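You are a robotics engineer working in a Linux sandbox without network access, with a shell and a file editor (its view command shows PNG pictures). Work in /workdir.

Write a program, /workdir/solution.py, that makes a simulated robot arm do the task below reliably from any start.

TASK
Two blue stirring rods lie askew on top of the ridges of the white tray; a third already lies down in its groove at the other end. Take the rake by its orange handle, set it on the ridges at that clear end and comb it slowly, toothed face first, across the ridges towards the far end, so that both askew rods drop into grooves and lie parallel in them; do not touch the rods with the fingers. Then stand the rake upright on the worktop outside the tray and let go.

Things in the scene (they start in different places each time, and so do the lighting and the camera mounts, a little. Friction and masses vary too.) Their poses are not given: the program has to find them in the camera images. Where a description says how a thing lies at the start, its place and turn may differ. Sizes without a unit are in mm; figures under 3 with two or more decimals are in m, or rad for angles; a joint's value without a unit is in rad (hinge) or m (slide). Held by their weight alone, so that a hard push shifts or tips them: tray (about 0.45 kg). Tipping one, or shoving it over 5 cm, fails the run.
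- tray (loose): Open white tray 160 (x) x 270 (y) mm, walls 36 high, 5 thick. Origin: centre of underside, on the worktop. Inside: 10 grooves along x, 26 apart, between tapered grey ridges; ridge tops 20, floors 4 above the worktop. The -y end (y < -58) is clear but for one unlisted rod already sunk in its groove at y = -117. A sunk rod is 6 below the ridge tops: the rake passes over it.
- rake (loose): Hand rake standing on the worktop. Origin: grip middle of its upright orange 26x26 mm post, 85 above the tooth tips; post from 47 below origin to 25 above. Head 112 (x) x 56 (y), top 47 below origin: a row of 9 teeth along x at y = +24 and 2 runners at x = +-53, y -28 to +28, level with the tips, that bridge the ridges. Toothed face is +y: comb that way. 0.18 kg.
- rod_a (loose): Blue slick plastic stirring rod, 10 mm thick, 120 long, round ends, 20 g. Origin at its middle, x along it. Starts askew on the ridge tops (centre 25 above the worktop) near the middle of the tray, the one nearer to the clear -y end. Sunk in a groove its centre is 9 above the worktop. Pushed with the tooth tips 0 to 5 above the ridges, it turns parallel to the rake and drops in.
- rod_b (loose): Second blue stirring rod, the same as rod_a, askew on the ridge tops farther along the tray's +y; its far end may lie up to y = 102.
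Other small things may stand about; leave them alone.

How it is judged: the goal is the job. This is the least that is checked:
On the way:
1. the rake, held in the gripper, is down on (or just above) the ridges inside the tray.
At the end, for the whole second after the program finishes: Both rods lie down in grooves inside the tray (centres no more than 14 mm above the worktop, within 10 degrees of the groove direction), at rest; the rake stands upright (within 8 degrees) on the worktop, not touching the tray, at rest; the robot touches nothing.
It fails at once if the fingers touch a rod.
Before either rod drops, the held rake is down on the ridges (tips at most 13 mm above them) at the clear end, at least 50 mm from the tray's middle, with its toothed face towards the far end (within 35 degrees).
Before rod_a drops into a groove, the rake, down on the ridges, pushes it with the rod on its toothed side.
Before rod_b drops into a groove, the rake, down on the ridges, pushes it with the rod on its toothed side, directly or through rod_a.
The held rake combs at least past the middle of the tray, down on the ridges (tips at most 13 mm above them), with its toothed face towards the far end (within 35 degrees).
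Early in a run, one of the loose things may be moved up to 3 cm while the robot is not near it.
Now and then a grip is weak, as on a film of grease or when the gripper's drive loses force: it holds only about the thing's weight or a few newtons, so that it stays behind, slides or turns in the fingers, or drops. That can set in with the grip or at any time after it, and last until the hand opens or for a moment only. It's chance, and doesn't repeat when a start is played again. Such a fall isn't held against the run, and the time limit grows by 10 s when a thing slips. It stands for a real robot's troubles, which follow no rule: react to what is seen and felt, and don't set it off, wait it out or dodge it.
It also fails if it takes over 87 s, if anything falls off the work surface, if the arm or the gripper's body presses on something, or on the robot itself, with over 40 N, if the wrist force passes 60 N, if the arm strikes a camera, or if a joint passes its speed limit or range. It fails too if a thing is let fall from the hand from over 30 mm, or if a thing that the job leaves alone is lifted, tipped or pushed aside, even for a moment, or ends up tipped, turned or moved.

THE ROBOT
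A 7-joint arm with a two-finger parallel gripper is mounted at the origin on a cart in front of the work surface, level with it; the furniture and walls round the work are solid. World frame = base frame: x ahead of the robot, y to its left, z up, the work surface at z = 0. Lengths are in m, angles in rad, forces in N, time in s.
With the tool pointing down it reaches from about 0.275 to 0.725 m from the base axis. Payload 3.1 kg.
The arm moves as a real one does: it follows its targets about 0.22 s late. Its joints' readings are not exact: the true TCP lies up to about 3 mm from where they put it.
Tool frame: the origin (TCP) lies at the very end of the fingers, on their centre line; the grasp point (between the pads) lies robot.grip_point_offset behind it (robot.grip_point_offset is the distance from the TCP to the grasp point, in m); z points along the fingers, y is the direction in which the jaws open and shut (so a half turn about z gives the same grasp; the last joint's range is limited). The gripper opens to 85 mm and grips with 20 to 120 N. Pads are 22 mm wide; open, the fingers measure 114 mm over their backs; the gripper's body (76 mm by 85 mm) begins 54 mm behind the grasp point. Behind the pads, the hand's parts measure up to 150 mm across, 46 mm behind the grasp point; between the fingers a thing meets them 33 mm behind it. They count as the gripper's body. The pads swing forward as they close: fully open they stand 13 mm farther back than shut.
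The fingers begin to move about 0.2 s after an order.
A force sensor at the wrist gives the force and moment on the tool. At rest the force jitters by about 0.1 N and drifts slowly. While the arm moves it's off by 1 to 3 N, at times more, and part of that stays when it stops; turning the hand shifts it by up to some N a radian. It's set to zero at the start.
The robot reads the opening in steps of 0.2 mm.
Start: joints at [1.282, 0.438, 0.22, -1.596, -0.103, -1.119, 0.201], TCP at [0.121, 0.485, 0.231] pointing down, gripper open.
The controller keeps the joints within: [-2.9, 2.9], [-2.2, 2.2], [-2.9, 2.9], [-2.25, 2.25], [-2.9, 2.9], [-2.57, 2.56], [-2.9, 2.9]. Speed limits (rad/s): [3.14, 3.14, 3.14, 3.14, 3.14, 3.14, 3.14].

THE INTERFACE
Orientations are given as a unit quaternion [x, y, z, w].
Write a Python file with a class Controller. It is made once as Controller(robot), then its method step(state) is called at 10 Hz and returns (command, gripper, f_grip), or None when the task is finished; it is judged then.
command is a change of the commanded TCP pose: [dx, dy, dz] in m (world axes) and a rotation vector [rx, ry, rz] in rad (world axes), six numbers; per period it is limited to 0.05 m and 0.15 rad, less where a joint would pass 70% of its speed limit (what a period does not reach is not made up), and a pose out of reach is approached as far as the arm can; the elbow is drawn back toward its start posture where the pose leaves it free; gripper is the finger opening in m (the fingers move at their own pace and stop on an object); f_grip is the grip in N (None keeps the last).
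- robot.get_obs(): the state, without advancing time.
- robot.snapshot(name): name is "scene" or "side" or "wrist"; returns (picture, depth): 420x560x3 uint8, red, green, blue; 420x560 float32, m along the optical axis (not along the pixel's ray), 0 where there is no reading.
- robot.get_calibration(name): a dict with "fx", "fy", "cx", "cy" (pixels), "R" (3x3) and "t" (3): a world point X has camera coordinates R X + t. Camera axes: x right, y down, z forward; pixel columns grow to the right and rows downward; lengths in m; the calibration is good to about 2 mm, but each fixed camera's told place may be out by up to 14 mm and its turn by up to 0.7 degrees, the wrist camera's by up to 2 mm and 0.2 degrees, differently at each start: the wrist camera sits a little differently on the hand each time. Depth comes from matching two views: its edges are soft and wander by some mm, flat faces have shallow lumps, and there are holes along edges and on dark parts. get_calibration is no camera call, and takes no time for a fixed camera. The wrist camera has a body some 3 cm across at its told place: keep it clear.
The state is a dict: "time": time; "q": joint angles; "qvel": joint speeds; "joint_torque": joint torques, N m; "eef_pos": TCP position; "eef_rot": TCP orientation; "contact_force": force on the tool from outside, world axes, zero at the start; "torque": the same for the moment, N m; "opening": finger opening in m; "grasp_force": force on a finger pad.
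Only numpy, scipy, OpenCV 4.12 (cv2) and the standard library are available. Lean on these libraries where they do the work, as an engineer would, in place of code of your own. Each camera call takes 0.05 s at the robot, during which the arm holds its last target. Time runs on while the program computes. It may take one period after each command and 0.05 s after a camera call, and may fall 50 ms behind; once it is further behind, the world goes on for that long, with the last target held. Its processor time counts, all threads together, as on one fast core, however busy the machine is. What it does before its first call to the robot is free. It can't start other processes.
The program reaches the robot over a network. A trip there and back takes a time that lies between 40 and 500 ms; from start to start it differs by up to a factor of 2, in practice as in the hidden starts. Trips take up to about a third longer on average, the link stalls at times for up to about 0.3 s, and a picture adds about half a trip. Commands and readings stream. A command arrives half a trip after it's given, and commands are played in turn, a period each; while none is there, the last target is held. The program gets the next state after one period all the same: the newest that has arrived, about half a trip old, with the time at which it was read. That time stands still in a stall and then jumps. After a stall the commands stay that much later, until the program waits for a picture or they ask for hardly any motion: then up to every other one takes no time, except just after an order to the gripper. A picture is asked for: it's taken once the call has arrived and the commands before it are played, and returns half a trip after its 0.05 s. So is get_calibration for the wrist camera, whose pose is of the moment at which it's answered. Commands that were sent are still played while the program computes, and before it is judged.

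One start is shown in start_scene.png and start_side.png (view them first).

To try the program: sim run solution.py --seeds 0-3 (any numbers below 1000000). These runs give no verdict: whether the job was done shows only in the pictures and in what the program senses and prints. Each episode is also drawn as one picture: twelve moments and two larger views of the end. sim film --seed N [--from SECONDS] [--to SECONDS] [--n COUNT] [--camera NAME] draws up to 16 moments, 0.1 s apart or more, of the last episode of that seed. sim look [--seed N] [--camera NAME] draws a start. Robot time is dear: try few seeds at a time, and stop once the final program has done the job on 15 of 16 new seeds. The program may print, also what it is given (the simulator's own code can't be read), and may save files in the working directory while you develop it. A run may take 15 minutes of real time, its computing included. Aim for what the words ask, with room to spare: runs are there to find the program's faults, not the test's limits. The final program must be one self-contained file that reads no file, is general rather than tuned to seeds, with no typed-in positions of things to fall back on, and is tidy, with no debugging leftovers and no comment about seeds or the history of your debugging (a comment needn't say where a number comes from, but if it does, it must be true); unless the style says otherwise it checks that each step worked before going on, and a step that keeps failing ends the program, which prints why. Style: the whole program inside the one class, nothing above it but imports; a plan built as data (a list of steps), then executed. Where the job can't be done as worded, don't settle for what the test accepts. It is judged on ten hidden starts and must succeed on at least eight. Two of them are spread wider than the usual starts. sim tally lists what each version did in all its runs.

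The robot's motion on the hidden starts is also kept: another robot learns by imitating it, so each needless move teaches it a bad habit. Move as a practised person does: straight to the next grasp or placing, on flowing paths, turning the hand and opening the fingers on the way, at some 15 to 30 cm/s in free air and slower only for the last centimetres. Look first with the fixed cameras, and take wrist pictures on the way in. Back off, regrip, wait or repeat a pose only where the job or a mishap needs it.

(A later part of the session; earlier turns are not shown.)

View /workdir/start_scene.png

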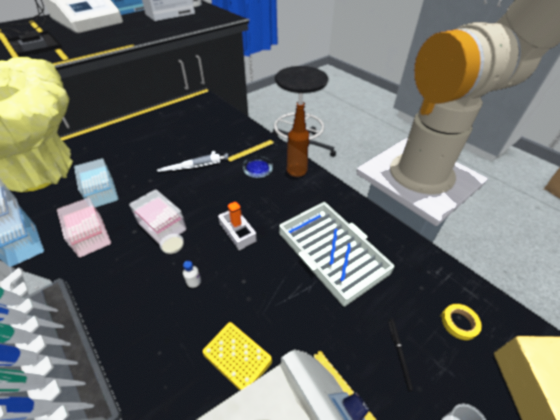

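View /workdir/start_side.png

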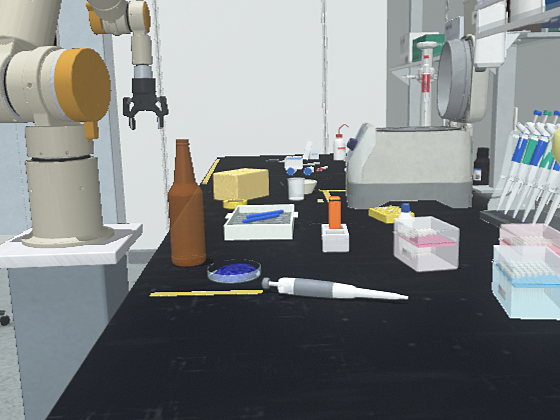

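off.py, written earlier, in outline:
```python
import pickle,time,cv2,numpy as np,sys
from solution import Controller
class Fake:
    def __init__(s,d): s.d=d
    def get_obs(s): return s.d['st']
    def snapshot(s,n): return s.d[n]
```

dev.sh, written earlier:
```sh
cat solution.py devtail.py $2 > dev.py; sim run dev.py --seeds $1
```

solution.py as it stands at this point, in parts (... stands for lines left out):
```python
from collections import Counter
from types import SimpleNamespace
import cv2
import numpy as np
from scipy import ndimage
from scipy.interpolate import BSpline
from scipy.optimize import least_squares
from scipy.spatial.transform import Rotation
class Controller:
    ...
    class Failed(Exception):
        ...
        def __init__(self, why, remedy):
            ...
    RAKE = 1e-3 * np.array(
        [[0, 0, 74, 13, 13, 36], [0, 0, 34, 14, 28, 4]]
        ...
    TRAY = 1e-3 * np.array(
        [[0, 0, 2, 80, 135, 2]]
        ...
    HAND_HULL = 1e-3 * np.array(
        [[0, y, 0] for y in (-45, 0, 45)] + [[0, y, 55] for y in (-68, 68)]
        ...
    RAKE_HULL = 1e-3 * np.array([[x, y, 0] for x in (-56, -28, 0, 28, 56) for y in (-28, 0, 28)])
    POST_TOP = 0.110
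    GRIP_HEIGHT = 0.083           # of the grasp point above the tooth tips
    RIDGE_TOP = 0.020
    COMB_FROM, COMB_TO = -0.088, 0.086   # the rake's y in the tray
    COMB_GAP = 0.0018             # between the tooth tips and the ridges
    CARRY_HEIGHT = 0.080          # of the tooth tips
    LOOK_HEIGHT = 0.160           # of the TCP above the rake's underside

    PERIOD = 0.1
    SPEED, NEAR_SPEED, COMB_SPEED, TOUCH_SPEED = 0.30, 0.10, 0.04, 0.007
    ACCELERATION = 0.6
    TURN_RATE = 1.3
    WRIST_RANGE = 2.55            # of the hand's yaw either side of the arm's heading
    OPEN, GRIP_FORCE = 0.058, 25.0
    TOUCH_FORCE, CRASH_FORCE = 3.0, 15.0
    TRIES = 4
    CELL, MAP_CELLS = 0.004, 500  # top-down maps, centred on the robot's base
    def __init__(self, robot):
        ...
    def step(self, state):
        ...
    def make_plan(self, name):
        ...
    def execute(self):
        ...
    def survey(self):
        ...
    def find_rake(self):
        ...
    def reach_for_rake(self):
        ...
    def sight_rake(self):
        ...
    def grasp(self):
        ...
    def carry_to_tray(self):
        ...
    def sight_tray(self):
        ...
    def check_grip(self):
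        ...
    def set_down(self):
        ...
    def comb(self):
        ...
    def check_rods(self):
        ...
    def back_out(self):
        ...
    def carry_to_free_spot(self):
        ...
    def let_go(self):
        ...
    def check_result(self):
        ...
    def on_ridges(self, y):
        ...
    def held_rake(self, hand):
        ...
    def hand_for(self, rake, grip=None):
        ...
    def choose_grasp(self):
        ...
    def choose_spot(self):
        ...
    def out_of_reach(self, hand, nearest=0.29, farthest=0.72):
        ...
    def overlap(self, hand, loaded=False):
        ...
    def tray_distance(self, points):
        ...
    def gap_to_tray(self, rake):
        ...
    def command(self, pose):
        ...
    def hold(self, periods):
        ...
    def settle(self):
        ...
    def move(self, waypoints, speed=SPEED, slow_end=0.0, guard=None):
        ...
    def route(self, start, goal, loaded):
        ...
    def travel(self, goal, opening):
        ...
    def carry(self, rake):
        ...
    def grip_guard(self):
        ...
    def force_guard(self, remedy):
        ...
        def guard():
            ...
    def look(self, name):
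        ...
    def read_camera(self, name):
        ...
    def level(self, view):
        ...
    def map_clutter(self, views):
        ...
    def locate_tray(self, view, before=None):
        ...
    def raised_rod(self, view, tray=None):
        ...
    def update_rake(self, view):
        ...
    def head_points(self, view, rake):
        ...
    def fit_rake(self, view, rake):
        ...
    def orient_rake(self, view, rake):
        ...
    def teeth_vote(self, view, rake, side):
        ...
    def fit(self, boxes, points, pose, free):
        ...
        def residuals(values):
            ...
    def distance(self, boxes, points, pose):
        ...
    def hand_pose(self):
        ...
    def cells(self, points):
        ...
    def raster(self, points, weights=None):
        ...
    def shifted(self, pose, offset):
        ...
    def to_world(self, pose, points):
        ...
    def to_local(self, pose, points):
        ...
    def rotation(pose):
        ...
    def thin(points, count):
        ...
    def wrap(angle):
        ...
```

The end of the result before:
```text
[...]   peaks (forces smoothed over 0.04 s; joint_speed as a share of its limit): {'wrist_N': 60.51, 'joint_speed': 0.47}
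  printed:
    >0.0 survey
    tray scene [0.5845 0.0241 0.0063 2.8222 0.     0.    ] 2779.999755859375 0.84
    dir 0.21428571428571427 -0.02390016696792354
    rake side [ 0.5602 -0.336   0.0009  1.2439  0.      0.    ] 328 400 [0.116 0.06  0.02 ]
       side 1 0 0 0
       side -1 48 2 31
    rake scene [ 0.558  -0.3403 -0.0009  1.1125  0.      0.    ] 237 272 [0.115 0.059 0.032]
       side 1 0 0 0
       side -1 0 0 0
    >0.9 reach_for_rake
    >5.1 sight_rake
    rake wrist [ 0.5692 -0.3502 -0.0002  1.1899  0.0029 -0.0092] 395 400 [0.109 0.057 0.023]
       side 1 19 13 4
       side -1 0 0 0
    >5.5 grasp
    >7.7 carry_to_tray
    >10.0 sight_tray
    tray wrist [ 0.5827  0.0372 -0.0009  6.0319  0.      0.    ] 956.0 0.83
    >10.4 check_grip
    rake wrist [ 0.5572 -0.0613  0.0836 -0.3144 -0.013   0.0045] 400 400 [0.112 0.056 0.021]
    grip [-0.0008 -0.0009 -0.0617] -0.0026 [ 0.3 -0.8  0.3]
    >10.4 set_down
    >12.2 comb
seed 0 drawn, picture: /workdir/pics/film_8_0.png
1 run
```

```bash
cd /workdir; python3 - <<'E'
s=open('devtail.py').read()
s=s.replace('''        finally:
''','''            if s.cur in os.environ.get('X','') or len(s.log)%3==0 and False: pass
            with open('/workdir/data/live.txt','a') as f: print('%5.2f %-14s'%(st['time'],s.cur[:14]),(s.target[:3]*1000).round(2),(st['eef_pos']*1000).round(2),st['contact_force'].round(1),'%.1f %.1f'%(st['opening']*1000,st['grasp_force']),st['torque'].round(2),file=f)
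        finally:
''').replace("            if s.cur in os.environ.get('X','') or len(s.log)%3==0 and False: pass\n","")
s=s.replace("open('/workdir/data/live.txt','a')","open('/workdir/data/live_%d.txt'%int(s.robot.cal['scene'][0]['t'][0]*1e6),'a' if len(s.log)>1 else 'w')")
open('devtail.py','w').write(s)
E
sed -i 's/0.30, 0.10, 0.04, 0.007/0.30, 0.10, 0.04, 0.003/' solution.py; sh dev.sh 0 | tail -22; awk '$1>5' data/live_434854.txt | head -150
```

View /workdir/pics/film_8_0.png

```text
    rake wrist [ 0.5573 -0.0608  0.0833 -0.3129 -0.0021 -0.0006] 400 400 [0.109 0.057 0.021]
    grip [-0.0013 -0.0009 -0.062 ] -0.0023 [ 0.4 -0.2  0. ]
    >10.4 set_down
    >12.3 comb
    >17.9 check_rods
    rods wrist 1803 [0.0097 0.0138 0.0149 0.0153 0.0159]
    >18.3 carry_to_free_spot
    >20.5 check_grip
    rake wrist [ 0.4049  0.2331  0.0807 -0.244  -0.0121 -0.0008] 400 400 [0.111 0.056 0.021]
    grip [-0.0007 -0.0007 -0.0617] -0.0026 [ 0.3 -0.7 -0. ]
    >20.5 set_down
    >22.9 let_go
    >24.6 check_result
    rake wrist [ 0.4025  0.2321  0.0041  2.8994 -0.0203 -0.0028] 398 400 [0.11  0.057 0.013]
       side 1 24 17 4
       side -1 0 0 0
    tray scene [0.5828 0.0257 0.0048 5.9846 0.     0.    ] 2756.0 0.9
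    rods scene 387 [0.0049 0.0081 0.0099 0.0108 0.0121]
    Done: the rods lie in grooves and the rake stands on the worktop.
    /workdir/data/r_434854.pkl
seed 0 drawn, picture: /workdir/pics/film_9_0.png
1 run
 5.01 reach_for_rake [ 601.28 -315.26  159.09] [ 589.22 -286.98  163.76] [ 1.3 -1.7 -0.1] 58.0 0.0 [-0.07 -0.02 -0.02]
 5.09 grasp          [ 600.18 -313.29  160.  ] [ 593.48 -296.62  162.59] [ 0.4 -1.2 -0.8] 58.0 0.0 [-0.09 -0.02 -0.02]
 5.64 grasp          [ 595.14 -318.92  156.7 ] [ 602.11 -311.86  160.72] [ 0.3 -0.8 -0.1] 58.0 0.0 [-0.04 -0.01  0.01]
 5.74 grasp          [ 586.81 -328.24  150.89] [ 602.43 -312.18  160.91] [ 0.8 -0.9  0. ] 58.0 0.0 [-0.03 -0.03 -0.  ]
 5.84 grasp          [ 575.52 -340.88  141.68] [ 602.56 -312.3   161.  ] [ 0.7 -1.  -0.1] 58.0 0.0 [-0.03 -0.02 -0.01]
 5.94 grasp          [ 567.5  -350.06  126.24] [ 602.6  -313.01  160.81] [ 1.3 -0.7  0.2] 58.0 0.0 [-0.02 -0.06 -0.02]
 6.04 grasp          [ 567.79 -350.08  110.67] [ 599.55 -315.22  157.2 ] [ 1.4 -0.9  0.3] 58.0 0.0 [-0.02 -0.05 -0.01]
 6.11 grasp          [ 567.99 -350.09  100.13] [ 596.44 -317.42  154.12] [ 0.7 -0.4 -0.4] 58.0 0.0 [-0.01 -0.02 -0.01]
 6.24 grasp          [ 568.18 -350.1    90.54] [ 589.64 -326.87  150.5 ] [ 0.4 -0.3  0.6] 58.0 0.0 [-0.01 -0.05 -0.02]
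 6.34 grasp          [ 568.36 -350.11   80.96] [ 580.8  -337.93  143.4 ] [ 0.2 -1.3  1.1] 58.0 0.0 [-0.05 -0.02 -0.03]
 6.43 grasp          [ 568.54 -350.11   71.83] [ 572.86 -346.69  132.72] [-0.8 -1.7 -0.9] 58.0 0.0 [-0.1   0.05 -0.01]
 6.55 grasp          [ 568.65 -350.12   66.07] [ 570.23 -352.33  121.94] [-0.2 -2.   0.7] 58.0 0.0 [-0.08 -0.   -0.01]
 6.63 grasp          [ 568.68 -350.12   64.11] [ 569.71 -352.78  111.54] [ 0.2 -1.   0.2] 58.0 0.0 [-0.04  0.02 -0.01]
 6.75 grasp          [ 568.68 -350.12   64.11] [ 569.46 -351.63   96.65] [ 0.6 -0.9  0.2] 58.0 0.0 [-0.03 -0.   -0.01]
 6.83 grasp          [ 568.68 -350.12   64.11] [ 569.43 -351.24   87.37] [ 0.6 -1.   0.2] 58.0 0.0 [-0.05 -0.   -0.01]
 6.94 grasp          [ 568.68 -350.12   64.11] [ 569.3  -351.13   77.01] [ 0.5 -0.7  0.1] 58.0 0.0 [-0.05 -0.01 -0.02]
 7.02 grasp          [ 568.68 -350.12   64.11] [ 569.15 -351.04   71.51] [ 0.4 -1.  -0.4] 58.0 0.0 [-0.03  0.01  0.01]
 7.14 grasp          [ 568.68 -350.12   64.11] [ 569.18 -351.11   66.52] [ 0.5 -0.6  0.4] 58.0 0.0 [-0.02  0.01 -0.02]
 7.23 grasp          [ 568.68 -350.12   64.11] [ 569.41 -351.35   65.42] [ 0.6 -0.5  0.1] 58.0 0.0 [-0.03 -0.01 -0.  ]
 7.34 grasp          [ 568.68 -350.12   64.11] [ 569.32 -351.34   64.32] [ 0.9 -1.1 -0. ] 58.0 0.0 [-0.06 -0.01  0.  ]
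 7.43 grasp          [ 568.68 -350.12   64.11] [ 569.06 -351.14   63.47] [ 0.6 -0.9 -0. ] 51.0 0.0 [-0.05 -0.01 -0.01]
 7.54 grasp          [ 568.68 -350.12   64.11] [ 568.72 -350.91   62.47] [ 0.9 -0.3  0.1] 34.8 0.0 [-0.03 -0.01 -0.01]
 7.65 grasp          [ 568.68 -350.12   64.11] [ 568.89 -350.86   62.17] [1.  1.6 7.5] 25.7 26.1 [ 0.07 -0.14  0.06]
 7.74 carry_to_tray  [ 568.68 -350.12   67.07] [ 568.98 -350.9    62.13] [0.8 1.6 9.3] 25.7 26.6 [ 0.01  0.15 -0.05]
 7.84 carry_to_tray  [ 568.68 -350.12   75.13] [ 568.94 -350.91   62.15] [1.6 0.7 7. ] 25.7 26.2 [-0.1  -0.04 -0.03]
 7.94 carry_to_tray  [ 568.68 -350.12   88.82] [ 568.96 -350.92   62.14] [1.  1.4 7.8] 25.7 26.2 [-0.01  0.11 -0.03]
 8.05 carry_to_tray  [ 568.68 -350.12  108.01] [ 568.95 -350.92   62.15] [1.2 1.3 7.4] 25.7 26.2 [-0.03  0.05 -0.04]
 8.14 carry_to_tray  [ 568.64 -348.96  132.58] [ 568.9  -350.95   62.2 ] [ 1.1 -0.7  2.4] 25.7 25.4 [-0.25  0.01 -0.02]
 8.22 carry_to_tray  [ 567.78 -327.92  144.3 ] [ 568.98 -350.6    62.81] [ 0.1 -0.6 -3.1] 25.7 24.7 [-0.01  0.04  0.  ]
 8.35 carry_to_tray  [ 566.82 -304.09  144.3 ] [ 568.24 -350.05   71.44] [ 0.1 -1.8 -2.3] 25.7 24.7 [-0.07 -0.01  0.01]
 8.45 carry_to_tray  [ 565.85 -280.25  144.3 ] [ 566.9  -349.32   83.52] [-0.5 -0.6 -3.2] 25.7 24.7 [-0.    0.03 -0.01]
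 8.52 carry_to_tray  [ 564.88 -256.42  144.3 ] [ 567.71 -349.88   95.45] [ 0.  -0.3 -3.2] 25.7 24.7 [-0.06 -0.   -0.  ]
 8.63 carry_to_tray  [ 563.91 -232.58  144.3 ] [ 568.05 -350.97  119.34] [ 0.8 -3.8 -2.8] 25.7 24.7 [-0.22  0.01  0.  ]
 8.74 carry_to_tray  [ 562.95 -208.75  144.3 ] [ 569.61 -342.04  137.32] [ 2.1 -3.3 -0.2] 25.7 24.7 [-0.28 -0.09 -0.02]
 8.84 carry_to_tray  [ 561.98 -184.91  144.3 ] [ 567.08 -320.1   143.31] [-0.6 -1.  -2.6] 25.7 24.7 [-0.03  0.06 -0.02]
 8.93 carry_to_tray  [ 561.01 -161.08  144.3 ] [ 566.76 -300.56  144.87] [-0.3 -1.6 -1.4] 25.7 24.7 [-0.05 -0.02 -0.02]
 9.05 carry_to_tray  [ 560.06 -137.6   144.3 ] [ 566.03 -270.88  146.03] [-0.6 -2.3 -1.9] 25.7 24.6 [-0.06 -0.   -0.01]
 9.12 carry_to_tray  [ 559.22 -116.85  144.3 ] [ 565.54 -252.99  146.34] [ 0.7 -1.5 -1.3] 25.7 24.6 [-0.04 -0.01 -0.02]
 9.23 carry_to_tray  [558.51 -99.31 144.3 ] [ 564.82 -227.5   146.53] [ 0.1 -1.  -2.8] 25.7 24.6 [-0.04 -0.   -0.02]
 9.35 carry_to_tray  [557.93 -84.96 144.3 ] [ 563.84 -200.77  146.6 ] [ 0.7 -1.6 -2.5] 25.7 24.6 [-0.08 -0.03 -0.02]
 9.42 carry_to_tray  [557.47 -73.81 144.3 ] [ 563.34 -184.99  146.6 ] [ 0.2 -1.7 -1.5] 25.7 24.6 [-0.08  0.   -0.01]
 9.55 carry_to_tray  [557.15 -65.82 144.3 ] [ 562.4  -153.64  146.63] [ 0.4 -1.2 -2.8] 25.7 24.6 [-0.04  0.01 -0.03]
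 9.64 carry_to_tray  [556.98 -61.71 144.3 ] [ 561.75 -133.68  146.65] [ 1.6 -2.4 -1.7] 25.7 24.6 [-0.04  0.01 -0.02]
 9.75 carry_to_tray  [556.89 -59.41 144.3 ] [ 560.99 -113.02  146.66] [-0.3 -1.7 -2.3] 25.7 24.6 [-0.02 -0.   -0.02]
 9.85 carry_to_tray  [556.89 -59.41 144.3 ] [560.35 -97.14 146.66] [-0.2 -1.  -1.7] 25.7 24.6 [-0.01  0.   -0.02]
 9.94 carry_to_tray  [556.89 -59.41 144.3 ] [559.85 -85.35 146.66] [-0.4 -0.4 -3. ] 25.7 24.6 [-0.01  0.01 -0.01]
10.04 set_down       [558.23 -60.52 145.19] [559.43 -75.56 146.66] [-0.4 -0.2 -2.6] 25.7 24.6 [-0.02  0.01 -0.  ]
10.61 set_down       [559.86 -54.99 143.38] [557.6 -60.8 144.6] [-0.4 -1.5 -2.4] 25.7 24.6 [-0.06  0.03 -0.01]
10.71 set_down       [561.36 -49.94 132.86] [557.57 -60.58 144.4 ] [-0.3 -1.4 -2.3] 25.7 24.6 [-0.06 -0.01 -0.02]
10.82 set_down       [561.38 -49.86 119.62] [557.55 -60.48 144.28] [-0.4 -1.4 -2.2] 25.7 24.6 [-0.06 -0.02  0.02]
10.92 set_down       [561.38 -49.86 110.25] [557.68 -59.51 144.09] [-0.1 -1.9 -2.4] 25.7 24.6 [-0.12  0.02 -0.02]
11.00 set_down       [561.38 -49.86 101.2 ] [558.5  -56.89 143.88] [-0.  -1.6 -2.6] 25.7 24.6 [-0.06  0.01 -0.01]
11.08 set_down       [561.38 -49.86  92.85] [560.06 -53.4  142.23] [-0.2 -2.  -2.6] 25.7 24.7 [-0.05 -0.   -0.  ]
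11.22 set_down       [561.38 -49.86  87.7 ] [563.5  -48.22 135.87] [-0.3 -0.2 -1.7] 25.7 24.6 [-0.01 -0.07 -0.02]
11.31 set_down       [561.38 -49.86  85.98] [562.39 -47.62 124.74] [-0.5 -1.8 -2.3] 25.7 24.7 [-0.03  0.03 -0.02]
11.39 set_down       [561.38 -49.86  85.68] [561.34 -47.94 114.82] [-0.4 -1.5 -2.4] 25.7 24.7 [-0.06  0.02 -0.01]
11.51 set_down       [561.38 -49.86  85.38] [561.28 -48.26 103.31] [-0.1 -1.4 -3.1] 25.7 24.7 [-0.08 -0.   -0.01]
11.61 set_down       [561.38 -49.86  85.08] [561.13 -48.25  95.18] [-0.7 -1.6 -2.4] 25.7 24.7 [-0.06 -0.01  0.01]
11.71 set_down       [561.38 -49.86  84.78] [560.93 -48.19  89.55] [-0.3 -1.5 -2.4] 25.7 24.7 [-0.07 -0.01 -0.  ]
11.79 set_down       [561.38 -49.86  84.48] [561.08 -48.18  87.1 ] [-0.1 -1.4 -2.9] 25.7 24.7 [-0.06  0.   -0.02]
11.91 set_down       [561.38 -49.86  84.18] [561.43 -48.18  85.7 ] [ 0.  -1.5 -1.9] 25.7 24.7 [-0.07  0.   -0.  ]
12.02 set_down       [561.38 -49.86  83.88] [561.24 -48.13  84.55] [-0.  -1.5 -2.6] 25.7 24.7 [-0.07 -0.   -0.01]
12.11 set_down       [561.38 -49.86  83.58] [561.03 -48.1   83.71] [ 0.  -1.5 -2.2] 25.7 24.7 [-0.07 -0.01 -0.01]
12.21 set_down       [561.38 -49.86  83.28] [560.74 -48.07  82.8 ] [-0.5 -1.3 -1.2] 25.7 24.8 [-0.08 -0.05 -0.02]
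12.30 comb           [561.38 -49.86  83.28] [560.77 -48.06  82.44] [-1.8  0.1  4.4] 25.7 25.5 [ 0.08  0.07 -0.  ]
12.39 comb           [561.38 -49.86  83.28] [560.81 -48.08  82.17] [-3.3  1.3 12.4] 25.7 26.6 [0.21 0.21 0.02]
12.51 comb           [561.38 -49.86  83.28] [561.01 -48.26  81.91] [-3.8  1.7 16.6] 25.7 27.1 [0.24 0.28 0.03]
12.60 comb           [561.38 -49.86  83.28] [561.05 -48.27  81.88] [-4.1  1.7 18.6] 25.7 27.2 [0.27 0.4  0.01]
12.70 comb           [561.38 -49.86  83.28] [561.06 -48.27  81.84] [-4.9  2.2 20.8] 25.7 27.4 [0.32 0.5  0.02]
12.81 comb           [561.38 -49.86  83.28] [561.07 -48.27  81.82] [-5.1  2.7 21.8] 25.7 27.6 [0.36 0.6  0.01]
12.91 comb           [561.38 -49.86  84.24] [561.07 -48.28  81.81] [-5.5  2.2 22.1] 25.7 27.6 [ 0.36  0.62 -0.  ]
13.02 comb           [561.38 -49.86  84.24] [561.08 -48.28  81.81] [-5.3  2.5 22.2] 25.7 27.6 [0.37 0.62 0.01]
13.11 comb           [561.38 -49.86  84.24] [561.08 -48.28  81.81] [-5.4  2.4 22.1] 25.7 27.6 [ 0.36  0.63 -0.01]
13.22 comb           [562.01 -47.38  84.24] [561.08 -48.28  81.81] [-5.5  2.4 22.2] 25.7 27.7 [ 0.38  0.63 -0.01]
13.32 comb           [562.98 -43.56  84.24] [561.07 -48.28  81.84] [-4.7  1.7 19.8] 25.7 27.5 [ 0.3   0.51 -0.  ]
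13.38 comb           [563.95 -39.74  84.24] [561.07 -48.28  81.89] [-4.2  1.5 16.8] 25.7 27.1 [0.22 0.42 0.02]
13.49 comb           [564.91 -35.92  84.24] [561.05 -48.28  81.94] [-3.9  1.2 14.7] 25.7 26.8 [0.19 0.3  0.01]
13.60 comb           [565.88 -32.1   84.24] [561.07 -48.23  81.96] [-3.6  0.3 13.4] 25.7 26.7 [0.01 0.25 0.  ]
13.70 comb           [566.85 -28.28  84.24] [561.26 -47.79  81.93] [-3.6 -1.8 12.6] 25.7 26.6 [-0.58  0.34 -0.12]
13.80 comb           [567.81 -24.46  84.24] [561.82 -47.23  81.87] [-3.7 -3.3 12.2] 25.7 26.5 [-0.86  0.4  -0.14]
13.90 comb           [568.78 -20.64  84.24] [562.51 -46.37  81.84] [-3.1 -5.2 10.7] 25.7 26.2 [-1.07  0.39 -0.14]
14.00 comb           [569.75 -16.82  84.24] [563.39 -43.75  81.79] [-2.1 -6.6 11.3] 25.7 26.3 [-1.57  0.21 -0.12]
14.12 comb           [570.72 -13.    84.24] [564.6  -39.72  81.96] [-1.6 -7.7 14.5] 25.7 26.8 [-1.38  0.3  -0.03]
14.21 comb           [571.68  -9.18  84.24] [565.25 -36.19  81.94] [-0.7 -7.1 13.8] 25.7 26.7 [-1.27  0.19  0.01]
14.29 comb           [572.65  -5.36  84.24] [565.71 -32.65  81.83] [-1.4 -6.4  9.5] 25.7 26.1 [-1.46  0.21 -0.07]
14.38 comb           [573.62  -1.54  84.24] [566.44 -29.08  81.87] [-1.2 -5.9  6.8] 25.7 25.8 [-1.14  0.19 -0.06]
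14.51 comb           [574.59   2.28  84.24] [567.84 -22.61  81.98] [-0.5 -2.8  1.7] 25.7 25.1 [-0.49  0.   -0.05]
14.61 comb           [575.55   6.1   84.24] [569.06 -16.33  82.44] [-0.5 -1.8 -2.2] 25.7 24.7 [-0.05  0.04 -0.  ]
14.71 comb           [576.52   9.91  84.24] [571.05 -10.74  83.49] [-0.2 -1.3 -2.3] 25.7 24.7 [-0.05 -0.   -0.01]
14.81 comb           [577.49  13.73  84.24] [572.43  -6.27  83.99] [ 0.2 -1.1 -1.6] 25.7 24.7 [-0.06 -0.02 -0.01]
14.90 comb           [578.46  17.55  84.24] [573.    -2.38  83.53] [-0.7 -1.8 -2.5] 25.7 24.7 [-0.06  0.01 -0.02]
15.00 comb           [579.42  21.37  84.24] [573.81   1.63  83.23] [-0.7 -1.6 -2.6] 25.7 24.7 [-0.06  0.02 -0.01]
15.10 comb           [580.39  25.19  84.24] [574.82   5.51  83.18] [-0.3 -1.  -1.9] 25.7 24.7 [-0.07  0.01 -0.01]
15.22 comb           [581.36  29.01  84.24] [575.95   9.98  83.16] [-0.2 -1.5 -2.4] 25.7 24.7 [-0.08  0.01 -0.02]
15.32 comb           [582.32  32.83  84.24] [576.9   13.8   83.14] [-0.4 -1.7 -2.4] 25.7 24.7 [-0.09 -0.   -0.01]
15.42 comb           [583.29  36.65  84.24] [577.86  17.61  83.14] [-0.8 -1.8 -2.1] 25.7 24.7 [-0.07  0.01 -0.  ]
15.49 comb           [584.26  40.47  84.24] [578.59  20.48  83.13] [-0.6 -1.6 -2.2] 25.7 24.7 [-0.08  0.02 -0.02]
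15.58 comb           [585.23  44.29  84.24] [579.47  23.98  83.13] [-0.1 -2.  -2.4] 25.7 24.7 [-0.08  0.   -0.02]
15.72 comb           [586.19  48.11  84.24] [580.76  29.08  83.13] [ 0.2 -1.3 -2. ] 25.7 24.7 [-0.06  0.   -0.  ]
15.82 comb           [587.16  51.93  84.24] [581.73  32.88  83.13] [-0.3 -1.6 -2.2] 25.7 24.7 [-0.07 -0.   -0.01]
15.90 comb           [588.13  55.75  84.24] [582.54  36.05  83.14] [-0.1 -1.4 -2.4] 25.7 24.7 [-0.06  0.01 -0.01]
16.01 comb           [589.1   59.57  84.24] [583.59  40.19  83.13] [-0.5 -1.3 -1.9] 25.7 24.7 [-0.08 -0.01 -0.  ]
16.09 comb           [590.06  63.39  84.24] [584.38  43.39  83.12] [-0.1 -1.3 -2.1] 25.7 24.7 [-0.06  0.   -0.02]
16.21 comb           [591.03  67.2   84.24] [585.51  47.86  83.12] [-0.3 -1.9 -2.6] 25.7 24.7 [-0.06  0.02 -0.01]
16.30 comb           [592.    71.02  84.24] [586.4   51.37  83.12] [-0.1 -1.9 -2.6] 25.7 24.7 [-0.09  0.02  0.  ]
16.40 comb           [592.97  74.84  84.24] [587.37  55.19  83.12] [-0.9 -1.9 -2.2] 25.7 24.7 [-0.04  0.01  0.  ]
16.50 comb           [593.93  78.66  84.24] [588.33  59.    83.12] [-0.1 -1.3 -2.5] 25.7 24.7 [-0.06  0.03 -0.01]
16.59 comb           [594.9   82.48  84.24] [589.22  62.49  83.12] [-0.5 -1.6 -2.6] 25.7 24.7 [-0.05  0.01 -0.  ]
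16.70 comb           [595.87  86.3   84.24] [590.21  66.5   83.1 ] [-0.6 -1.  -2.5] 25.7 24.7 [-0.05  0.   -0.02]
16.81 comb           [596.83  90.12  84.24] [591.05  69.75  83.12] [-0.4 -1.3 -2.3] 25.7 24.7 [-0.08 -0.   -0.  ]
16.89 comb           [597.8   93.94  84.24] [591.84  72.69  83.14] [ 0.3 -1.8 -2.2] 25.7 24.7 [-0.08 -0.01 -0.01]
16.99 comb           [598.77  97.76  84.24] [592.8   76.54  83.13] [-0.2 -1.8 -2.2] 25.7 24.7 [-0.07 -0.02 -0.02]
17.11 comb           [599.74 101.58  84.24] [593.9   81.    83.12] [-0.3 -1.2 -1.5] 25.7 24.7 [-0.06  0.01 -0.01]
17.20 comb           [600.7  105.4   84.24] [594.78  84.46  83.12] [-0.1 -1.9 -2.4] 25.7 24.7 [-0.08 -0.01 -0.01]
17.30 comb           [601.67 109.22  84.24] [595.75  88.29  83.11] [-0.7 -1.5 -2.4] 25.7 24.7 [-0.05  0.01 -0.01]
17.41 comb           [602.64 113.04  84.24] [596.79  92.44  83.11] [-0.1 -1.6 -2.7] 25.7 24.7 [-0.08 -0.01 -0.02]
17.51 comb           [603.6  116.84  84.24] [597.76  96.24  83.11] [-0.3 -1.8 -2.9] 25.7 24.8 [-0.07 -0.   -0.02]
17.58 comb           [604.1  118.81  84.24] [598.49  99.1   83.11] [-0.4 -1.3 -2.7] 25.7 24.8 [-0.06  0.04 -0.  ]
17.70 comb           [604.1  118.81  84.24] [599.62 103.55  83.11] [-0.8 -1.4 -2.4] 25.7 24.8 [-0.05  0.01 -0.02]
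17.82 comb           [604.1  118.81  84.24] [600.74 108.01  83.11] [-0.4 -1.6 -2.2] 25.7 24.8 [-0.05  0.01 -0.01]
17.91 carry_to_free_ [603.8  120.1   86.01] [601.63 111.51  83.11] [-0.3 -1.1 -2.7] 25.7 24.8 [-0.06 -0.01 -0.02]
18.38 carry_to_free_ [603.8  120.1   94.36] [603.86 120.22  83.17] [-0.4 -1.4 -2.2] 25.7 24.8 [-0.06  0.01 -0.02]
18.53 carry_to_free_ [603.8  120.1  108.35] [603.93 120.44  83.19] [-0.2 -1.6 -2.2] 25.7 24.8 [-0.07  0.01 -0.02]
18.63 carry_to_free_ [603.79 120.11 127.97] [603.94 120.49  83.18] [-0.1 -1.7 -2.7] 25.7 24.8 [-0.06  0.02 -0.02]
18.73 carry_to_free_ [588.53 128.65 141.95] [603.77 120.5   83.21] [-0.1 -1.3 -2.2] 25.7 24.8 [-0.07  0.01 -0.02]
18.83 carry_to_free_ [563.31 142.78 141.98] [602.73 120.6   83.44] [-0.3 -1.  -2.4] 25.7 24.8 [-0.06 -0.01 -0.02]
18.90 carry_to_free_ [538.01 156.95 141.98] [601.32 120.72  84.59] [-0.2 -1.4 -4.2] 25.7 24.8 [-0.05  0.02 -0.02]
19.02 carry_to_free_ [512.71 171.11 141.98] [602.24 121.6   98.34] [-0.3 -2.  -3.4] 25.7 24.8 [-0.09 -0.03 -0.01]
19.12 carry_to_free_ [487.68 185.13 141.98] [603.   123.44 114.14] [ 0.2 -1.4 -1.5] 25.7 24.8 [-0.01 -0.11 -0.02]
19.23 carry_to_free_ [465.42 197.6  141.98] [599.97 125.69 132.93] [ 2.8 -2.4  0.1] 25.7 24.8 [-0.19 -0.4  -0.01]
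19.32 carry_to_free_ [446.6  208.14 141.98] [581.03 134.97 140.8 ] [ 0.2 -2.3 -2.4] 25.7 24.8 [-0.1  -0.02 -0.02]
19.43 carry_to_free_ [431.19 216.76 141.98] [556.31 149.84 143.61] [-0.3 -1.1 -2.1] 25.7 24.8 [-0.06 -0.02  0.  ]
19.52 carry_to_free_ [419.21 223.48 141.98] [536.18 161.76 144.72] [ 0.1 -1.7 -1.5] 25.7 24.8 [-0.05 -0.   -0.01]
19.63 carry_to_free_ [410.65 228.27 141.98] [507.63 178.43 145.48] [-0.8 -0.3 -2.3] 25.7 24.8 [-0.06  0.03 -0.  ]
19.73 carry_to_free_ [405.8  230.99 141.98] [484.42 191.68 145.78] [-1.1 -1.  -2. ] 25.7 24.8 [-0.03  0.07 -0.  ]
19.81 carry_to_free_ [403.8  232.1  141.98] [468.68 200.52 145.91] [-0.5 -1.4 -2.9] 25.7 24.8 [-0.03  0.05  0.  ]
19.93 carry_to_free_ [403.8  232.1  141.98] [447.63 212.22 146.01] [-0.9 -1.5 -1.9] 25.7 24.8 [-0.04  0.07  0.  ]
20.00 carry_to_free_ [403.8  232.1  141.98] [436.44 218.38 146.03] [-0.3 -0.9 -2.7] 25.7 24.8 [-0.02  0.05 -0.01]
20.11 set_down       [404.45 232.53 139.87] [423.68 225.43 145.71] [ 0.3 -1.8 -2.1] 25.7 24.8 [-0.02  0.04 -0.  ]
20.59 set_down       [403.89 232.73 131.69] [404.77 232.29 142.15] [ 0.5 -1.5 -2.4] 25.7 24.8 [-0.06  0.01 -0.02]
20.72 set_down       [403.73 232.79 118.  ] [404.36 232.41 142.05] [ 0.1 -1.4 -2.4] 25.7 24.8 [-0.07 -0.01 -0.03]
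20.82 set_down       [403.73 232.79 102.54] [404.19 232.5  142.04] [-0.  -1.6 -2.2] 25.7 24.8 [-0.06  0.01 -0.01]
20.93 set_down       [403.73 232.79  91.96] [404.2  232.77 141.8 ] [-0.  -1.6 -2.5] 25.7 24.8 [-0.08  0.01 -0.01]
21.02 set_down       [403.73 232.79  82.41] [404.51 233.55 141.16] [-0.4 -1.2 -1.8] 25.7 24.8 [-0.06  0.   -0.  ]
21.11 set_down       [403.73 232.79  73.33] [404.75 234.76 136.71] [ 0.9 -1.1 -0.3] 25.7 24.8 [-0.04 -0.02 -0.01]
21.21 set_down       [403.73 232.79  67.59] [403.   234.78 124.45] [-0.1 -1.7 -1.2] 25.7 24.8 [-0.05  0.02 -0.  ]
21.32 set_down       [403.73 232.79  65.66] [401.9  234.05 108.32] [-0.1 -1.7 -2.6] 25.7 24.8 [-0.08  0.01 -0.02]
21.39 set_down       [403.73 232.79  65.36] [401.76 234.01 100.39] [-0.6 -1.  -2.5] 25.7 24.8 [-0.05  0.02 -0.02]
21.50 set_down       [403.73 232.79  65.06] [402.22 233.85  88.99] [-0.2 -1.2 -2.7] 25.7 24.8 [-0.07 -0.01 -0.  ]
21.62 set_down       [403.73 232.79  64.76] [402.17 233.54  77.41] [-0.1 -1.3 -2.6] 25.7 24.8 [-0.07  0.02 -0.  ]
```

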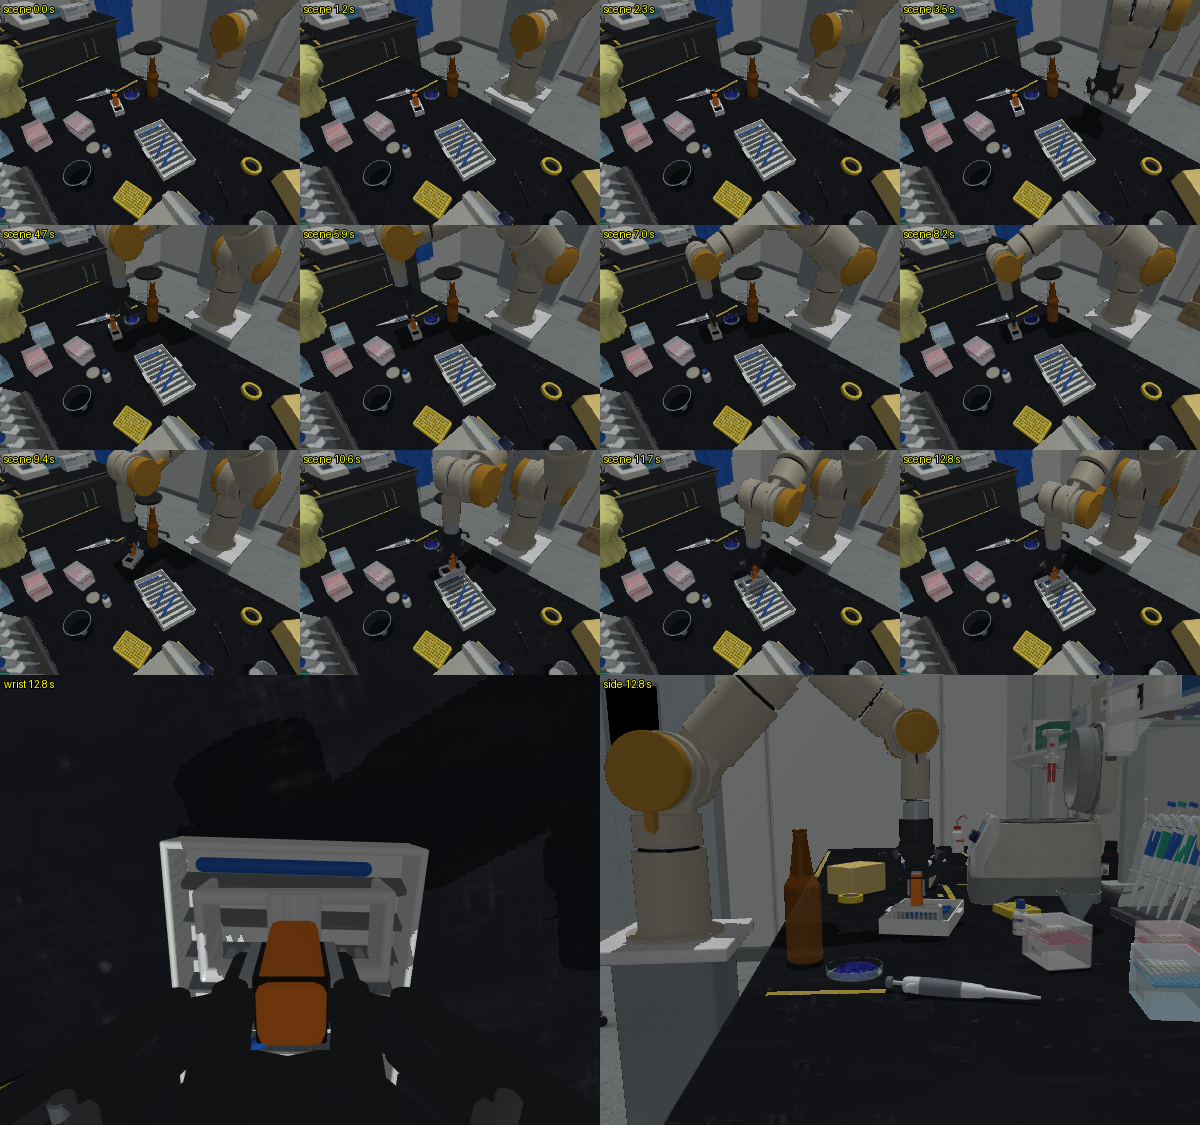

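```bash
cd /workdir; awk '$1>21.5' data/live_434854.txt | head -30; cat > v4.py <<'E'
from off import *
import sys
class Rep(Fake):
    def __init__(s,f):
        s.L,s.P,s.C=pickle.load(open(f,'rb')); s.i=0; s.st=s.C['wrist'][1]
    def get_obs(s): return s.st
    def get_calibration(s,n): return s.C[n][0]
    def snapshot(s,n):
        m,p,s.st=s.P[s.i]; s.i+=1; return p
if __name__=='__main__':
  r=Rep('data/r_434854.pkl'); c=Controller(r); c.survey(); c.sight_rake(); c.grip=np.r_[0,0,-.062,np.pi/2,0,0]; c.sight_tray()
  v=c.view; p=c.to_local(c.tray,v.points); p=p[(abs(p[:,0])<.1)&(abs(p[:,1])<.15)&(p[:,2]<.045)&(p[:,2]>.012)]
  A=np.zeros((840,560,3),np.uint8); A[(420-p[:,1]*2700).astype(int),(280+p[:,0]*2700).astype(int)]=cv2.applyColorMap(np.uint8(p[:,2]/.045*255),cv2.COLORMAP_TURBO)[:,0]
  for b in c.TRAY: cv2.rectangle(A,(int(280+(b[0]-b[3])*2700),int(420-(b[1]-b[4])*2700)),(int(280+(b[0]+b[3])*2700),int(420-(b[1]+b[4])*2700)),(200,200,200))
  I=[x[1][0][...,::-1] for x in r.P]
  cv2.imwrite('m.png',np.hstack([A,np.vstack([I[3],I[4]]),np.vstack([I[5],I[6]])]))
E
python3 v4.py | grep tray
```

View /workdir/m.png

```text
21.62 set_down       [403.73 232.79  64.76] [402.17 233.54  77.41] [-0.1 -1.3 -2.6] 25.7 24.8 [-0.07  0.02 -0.  ]
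21.71 set_down       [403.73 232.79  64.46] [401.99 233.32  71.75] [-0.5 -1.4 -3. ] 25.7 24.8 [-0.06  0.01 -0.  ]
21.82 set_down       [403.73 232.79  64.16] [402.12 233.29  67.76] [ 0.2 -1.  -2.3] 25.7 24.8 [-0.05 -0.01 -0.03]
21.93 set_down       [403.73 232.79  63.86] [402.5  233.41  66.27] [-0.2 -1.1 -1.8] 25.7 24.8 [-0.05 -0.    0.  ]
22.02 set_down       [403.73 232.79  63.56] [402.69 233.35  65.63] [-0.2 -1.2 -2.1] 25.7 24.8 [-0.07  0.01 -0.01]
22.12 set_down       [403.73 232.79  63.26] [402.7  233.13  65.01] [-0.4 -1.4 -2. ] 25.7 24.8 [-0.06  0.   -0.02]
22.15 set_down       [403.73 232.79  62.96] [402.69 233.07  64.88] [-0.5 -1.1 -2.3] 25.7 24.8 [-0.06 -0.01  0.  ]
22.15 set_down       [403.73 232.79  62.66] [402.69 233.07  64.88] [-0.5 -1.1 -2.3] 25.7 24.8 [-0.06 -0.01  0.  ]
22.42 set_down       [403.73 232.79  62.36] [402.36 232.53  63.65] [-0.3 -1.1 -2.1] 25.7 24.8 [-0.05  0.01 -0.01]
22.52 set_down       [403.73 232.79  62.06] [401.92 232.54  63.23] [-0.3 -0.8 -2.1] 25.7 24.8 [-0.05  0.   -0.02]
22.62 set_down       [403.73 232.79  61.76] [401.74 232.53  62.99] [-0.1 -1.4 -2.1] 25.7 24.8 [-0.06 -0.01 -0.01]
22.69 set_down       [403.73 232.79  61.46] [401.61 232.5   62.8 ] [-0.3 -1.3 -2.2] 25.7 24.8 [-0.06  0.   -0.02]
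22.82 set_down       [403.73 232.79  61.16] [401.35 232.37  62.34] [-0.1 -0.6 -2.5] 25.7 24.8 [-0.05 -0.01  0.  ]
22.93 let_go         [403.73 232.79  61.16] [401.4  232.37  62.17] [-0.7 -1.2  0.9] 25.7 25.1 [-0.1   0.   -0.02]
23.01 let_go         [403.73 232.79  61.16] [401.89 232.67  62.12] [-1.2 -1.4  1.8] 25.7 25.3 [-0.15  0.02 -0.04]
23.09 let_go         [403.73 232.79  61.16] [402.18 232.85  62.07] [-1.8 -1.8  5. ] 25.7 25.7 [-0.23  0.09 -0.06]
23.22 let_go         [403.73 232.79  61.16] [402.31 232.89  62.04] [-3.8 -1.8 12. ] 25.7 26.5 [-0.24  0.41 -0.03]
23.31 let_go         [403.73 232.79  61.16] [402.32 232.89  62.02] [-5.2 -1.7 16.9] 25.7 27.1 [-0.24  0.72 -0.04]
23.43 let_go         [403.73 232.79  61.16] [402.32 232.89  62.01] [-6.2 -2.  21.4] 25.7 27.7 [-0.23  0.97 -0.03]
23.52 let_go         [403.73 232.79  64.13] [402.29 233.24  60.86] [-0.6 -1.2 -0.5] 35.3 0.0 [-0.07  0.05 -0.01]
23.63 let_go         [403.73 232.79  73.02] [402.18 233.17  60.67] [-0.4 -1.7 -0.1] 51.3 0.0 [-0.06  0.03 -0.  ]
23.73 let_go         [403.73 232.79  87.83] [402.43 233.25  60.79] [-0.5 -1.7  0.2] 58.0 0.0 [-0.07  0.   -0.01]
23.81 let_go         [403.73 232.79 108.14] [402.49 233.31  60.81] [-0.4 -1.5  0.1] 58.0 0.0 [-0.05  0.01 -0.02]
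23.91 let_go         [403.73 232.79 126.81] [402.5  233.34  60.82] [-0.1 -1.7  0.1] 58.0 0.0 [-0.06 -0.01 -0.01]
24.03 let_go         [403.73 232.79 141.33] [402.66 233.6   60.95] [-0.4 -1.8 -0.2] 58.0 0.0 [-0.06  0.   -0.02]
24.06 let_go         [403.73 232.79 151.7 ] [402.72 233.73  60.98] [-0.2 -1.4 -0.3] 58.0 0.0 [-0.04 -0.02 -0.01]
24.06 let_go         [403.73 232.79 157.92] [402.72 233.73  60.98] [-0.2 -1.4 -0.3] 58.0 0.0 [-0.04 -0.02 -0.01]
24.32 let_go         [403.73 232.79 160.  ] [401.46 232.47  83.65] [-0.1 -1.7  0.8] 58.0 0.0 [-0.08 -0.03 -0.02]
24.41 let_go         [403.73 232.79 160.  ] [401.48 234.11  97.96] [-0.7 -1.  -0.2] 58.0 0.0 [-0.03  0.02 -0.  ]
24.51 let_go         [403.73 232.79 160.  ] [402.52 234.81 114.39] [-0.3 -1.8  0.9] 58.0 0.0 [-0.02 -0.03 -0.  ]
tray scene [0.5845 0.0241 0.0063 2.8222 0.     0.    ] 2779.999755859375 0.84
tray wrist [ 0.5824  0.037  -0.0008  6.0351  0.      0.    ] 970.0 0.82
```

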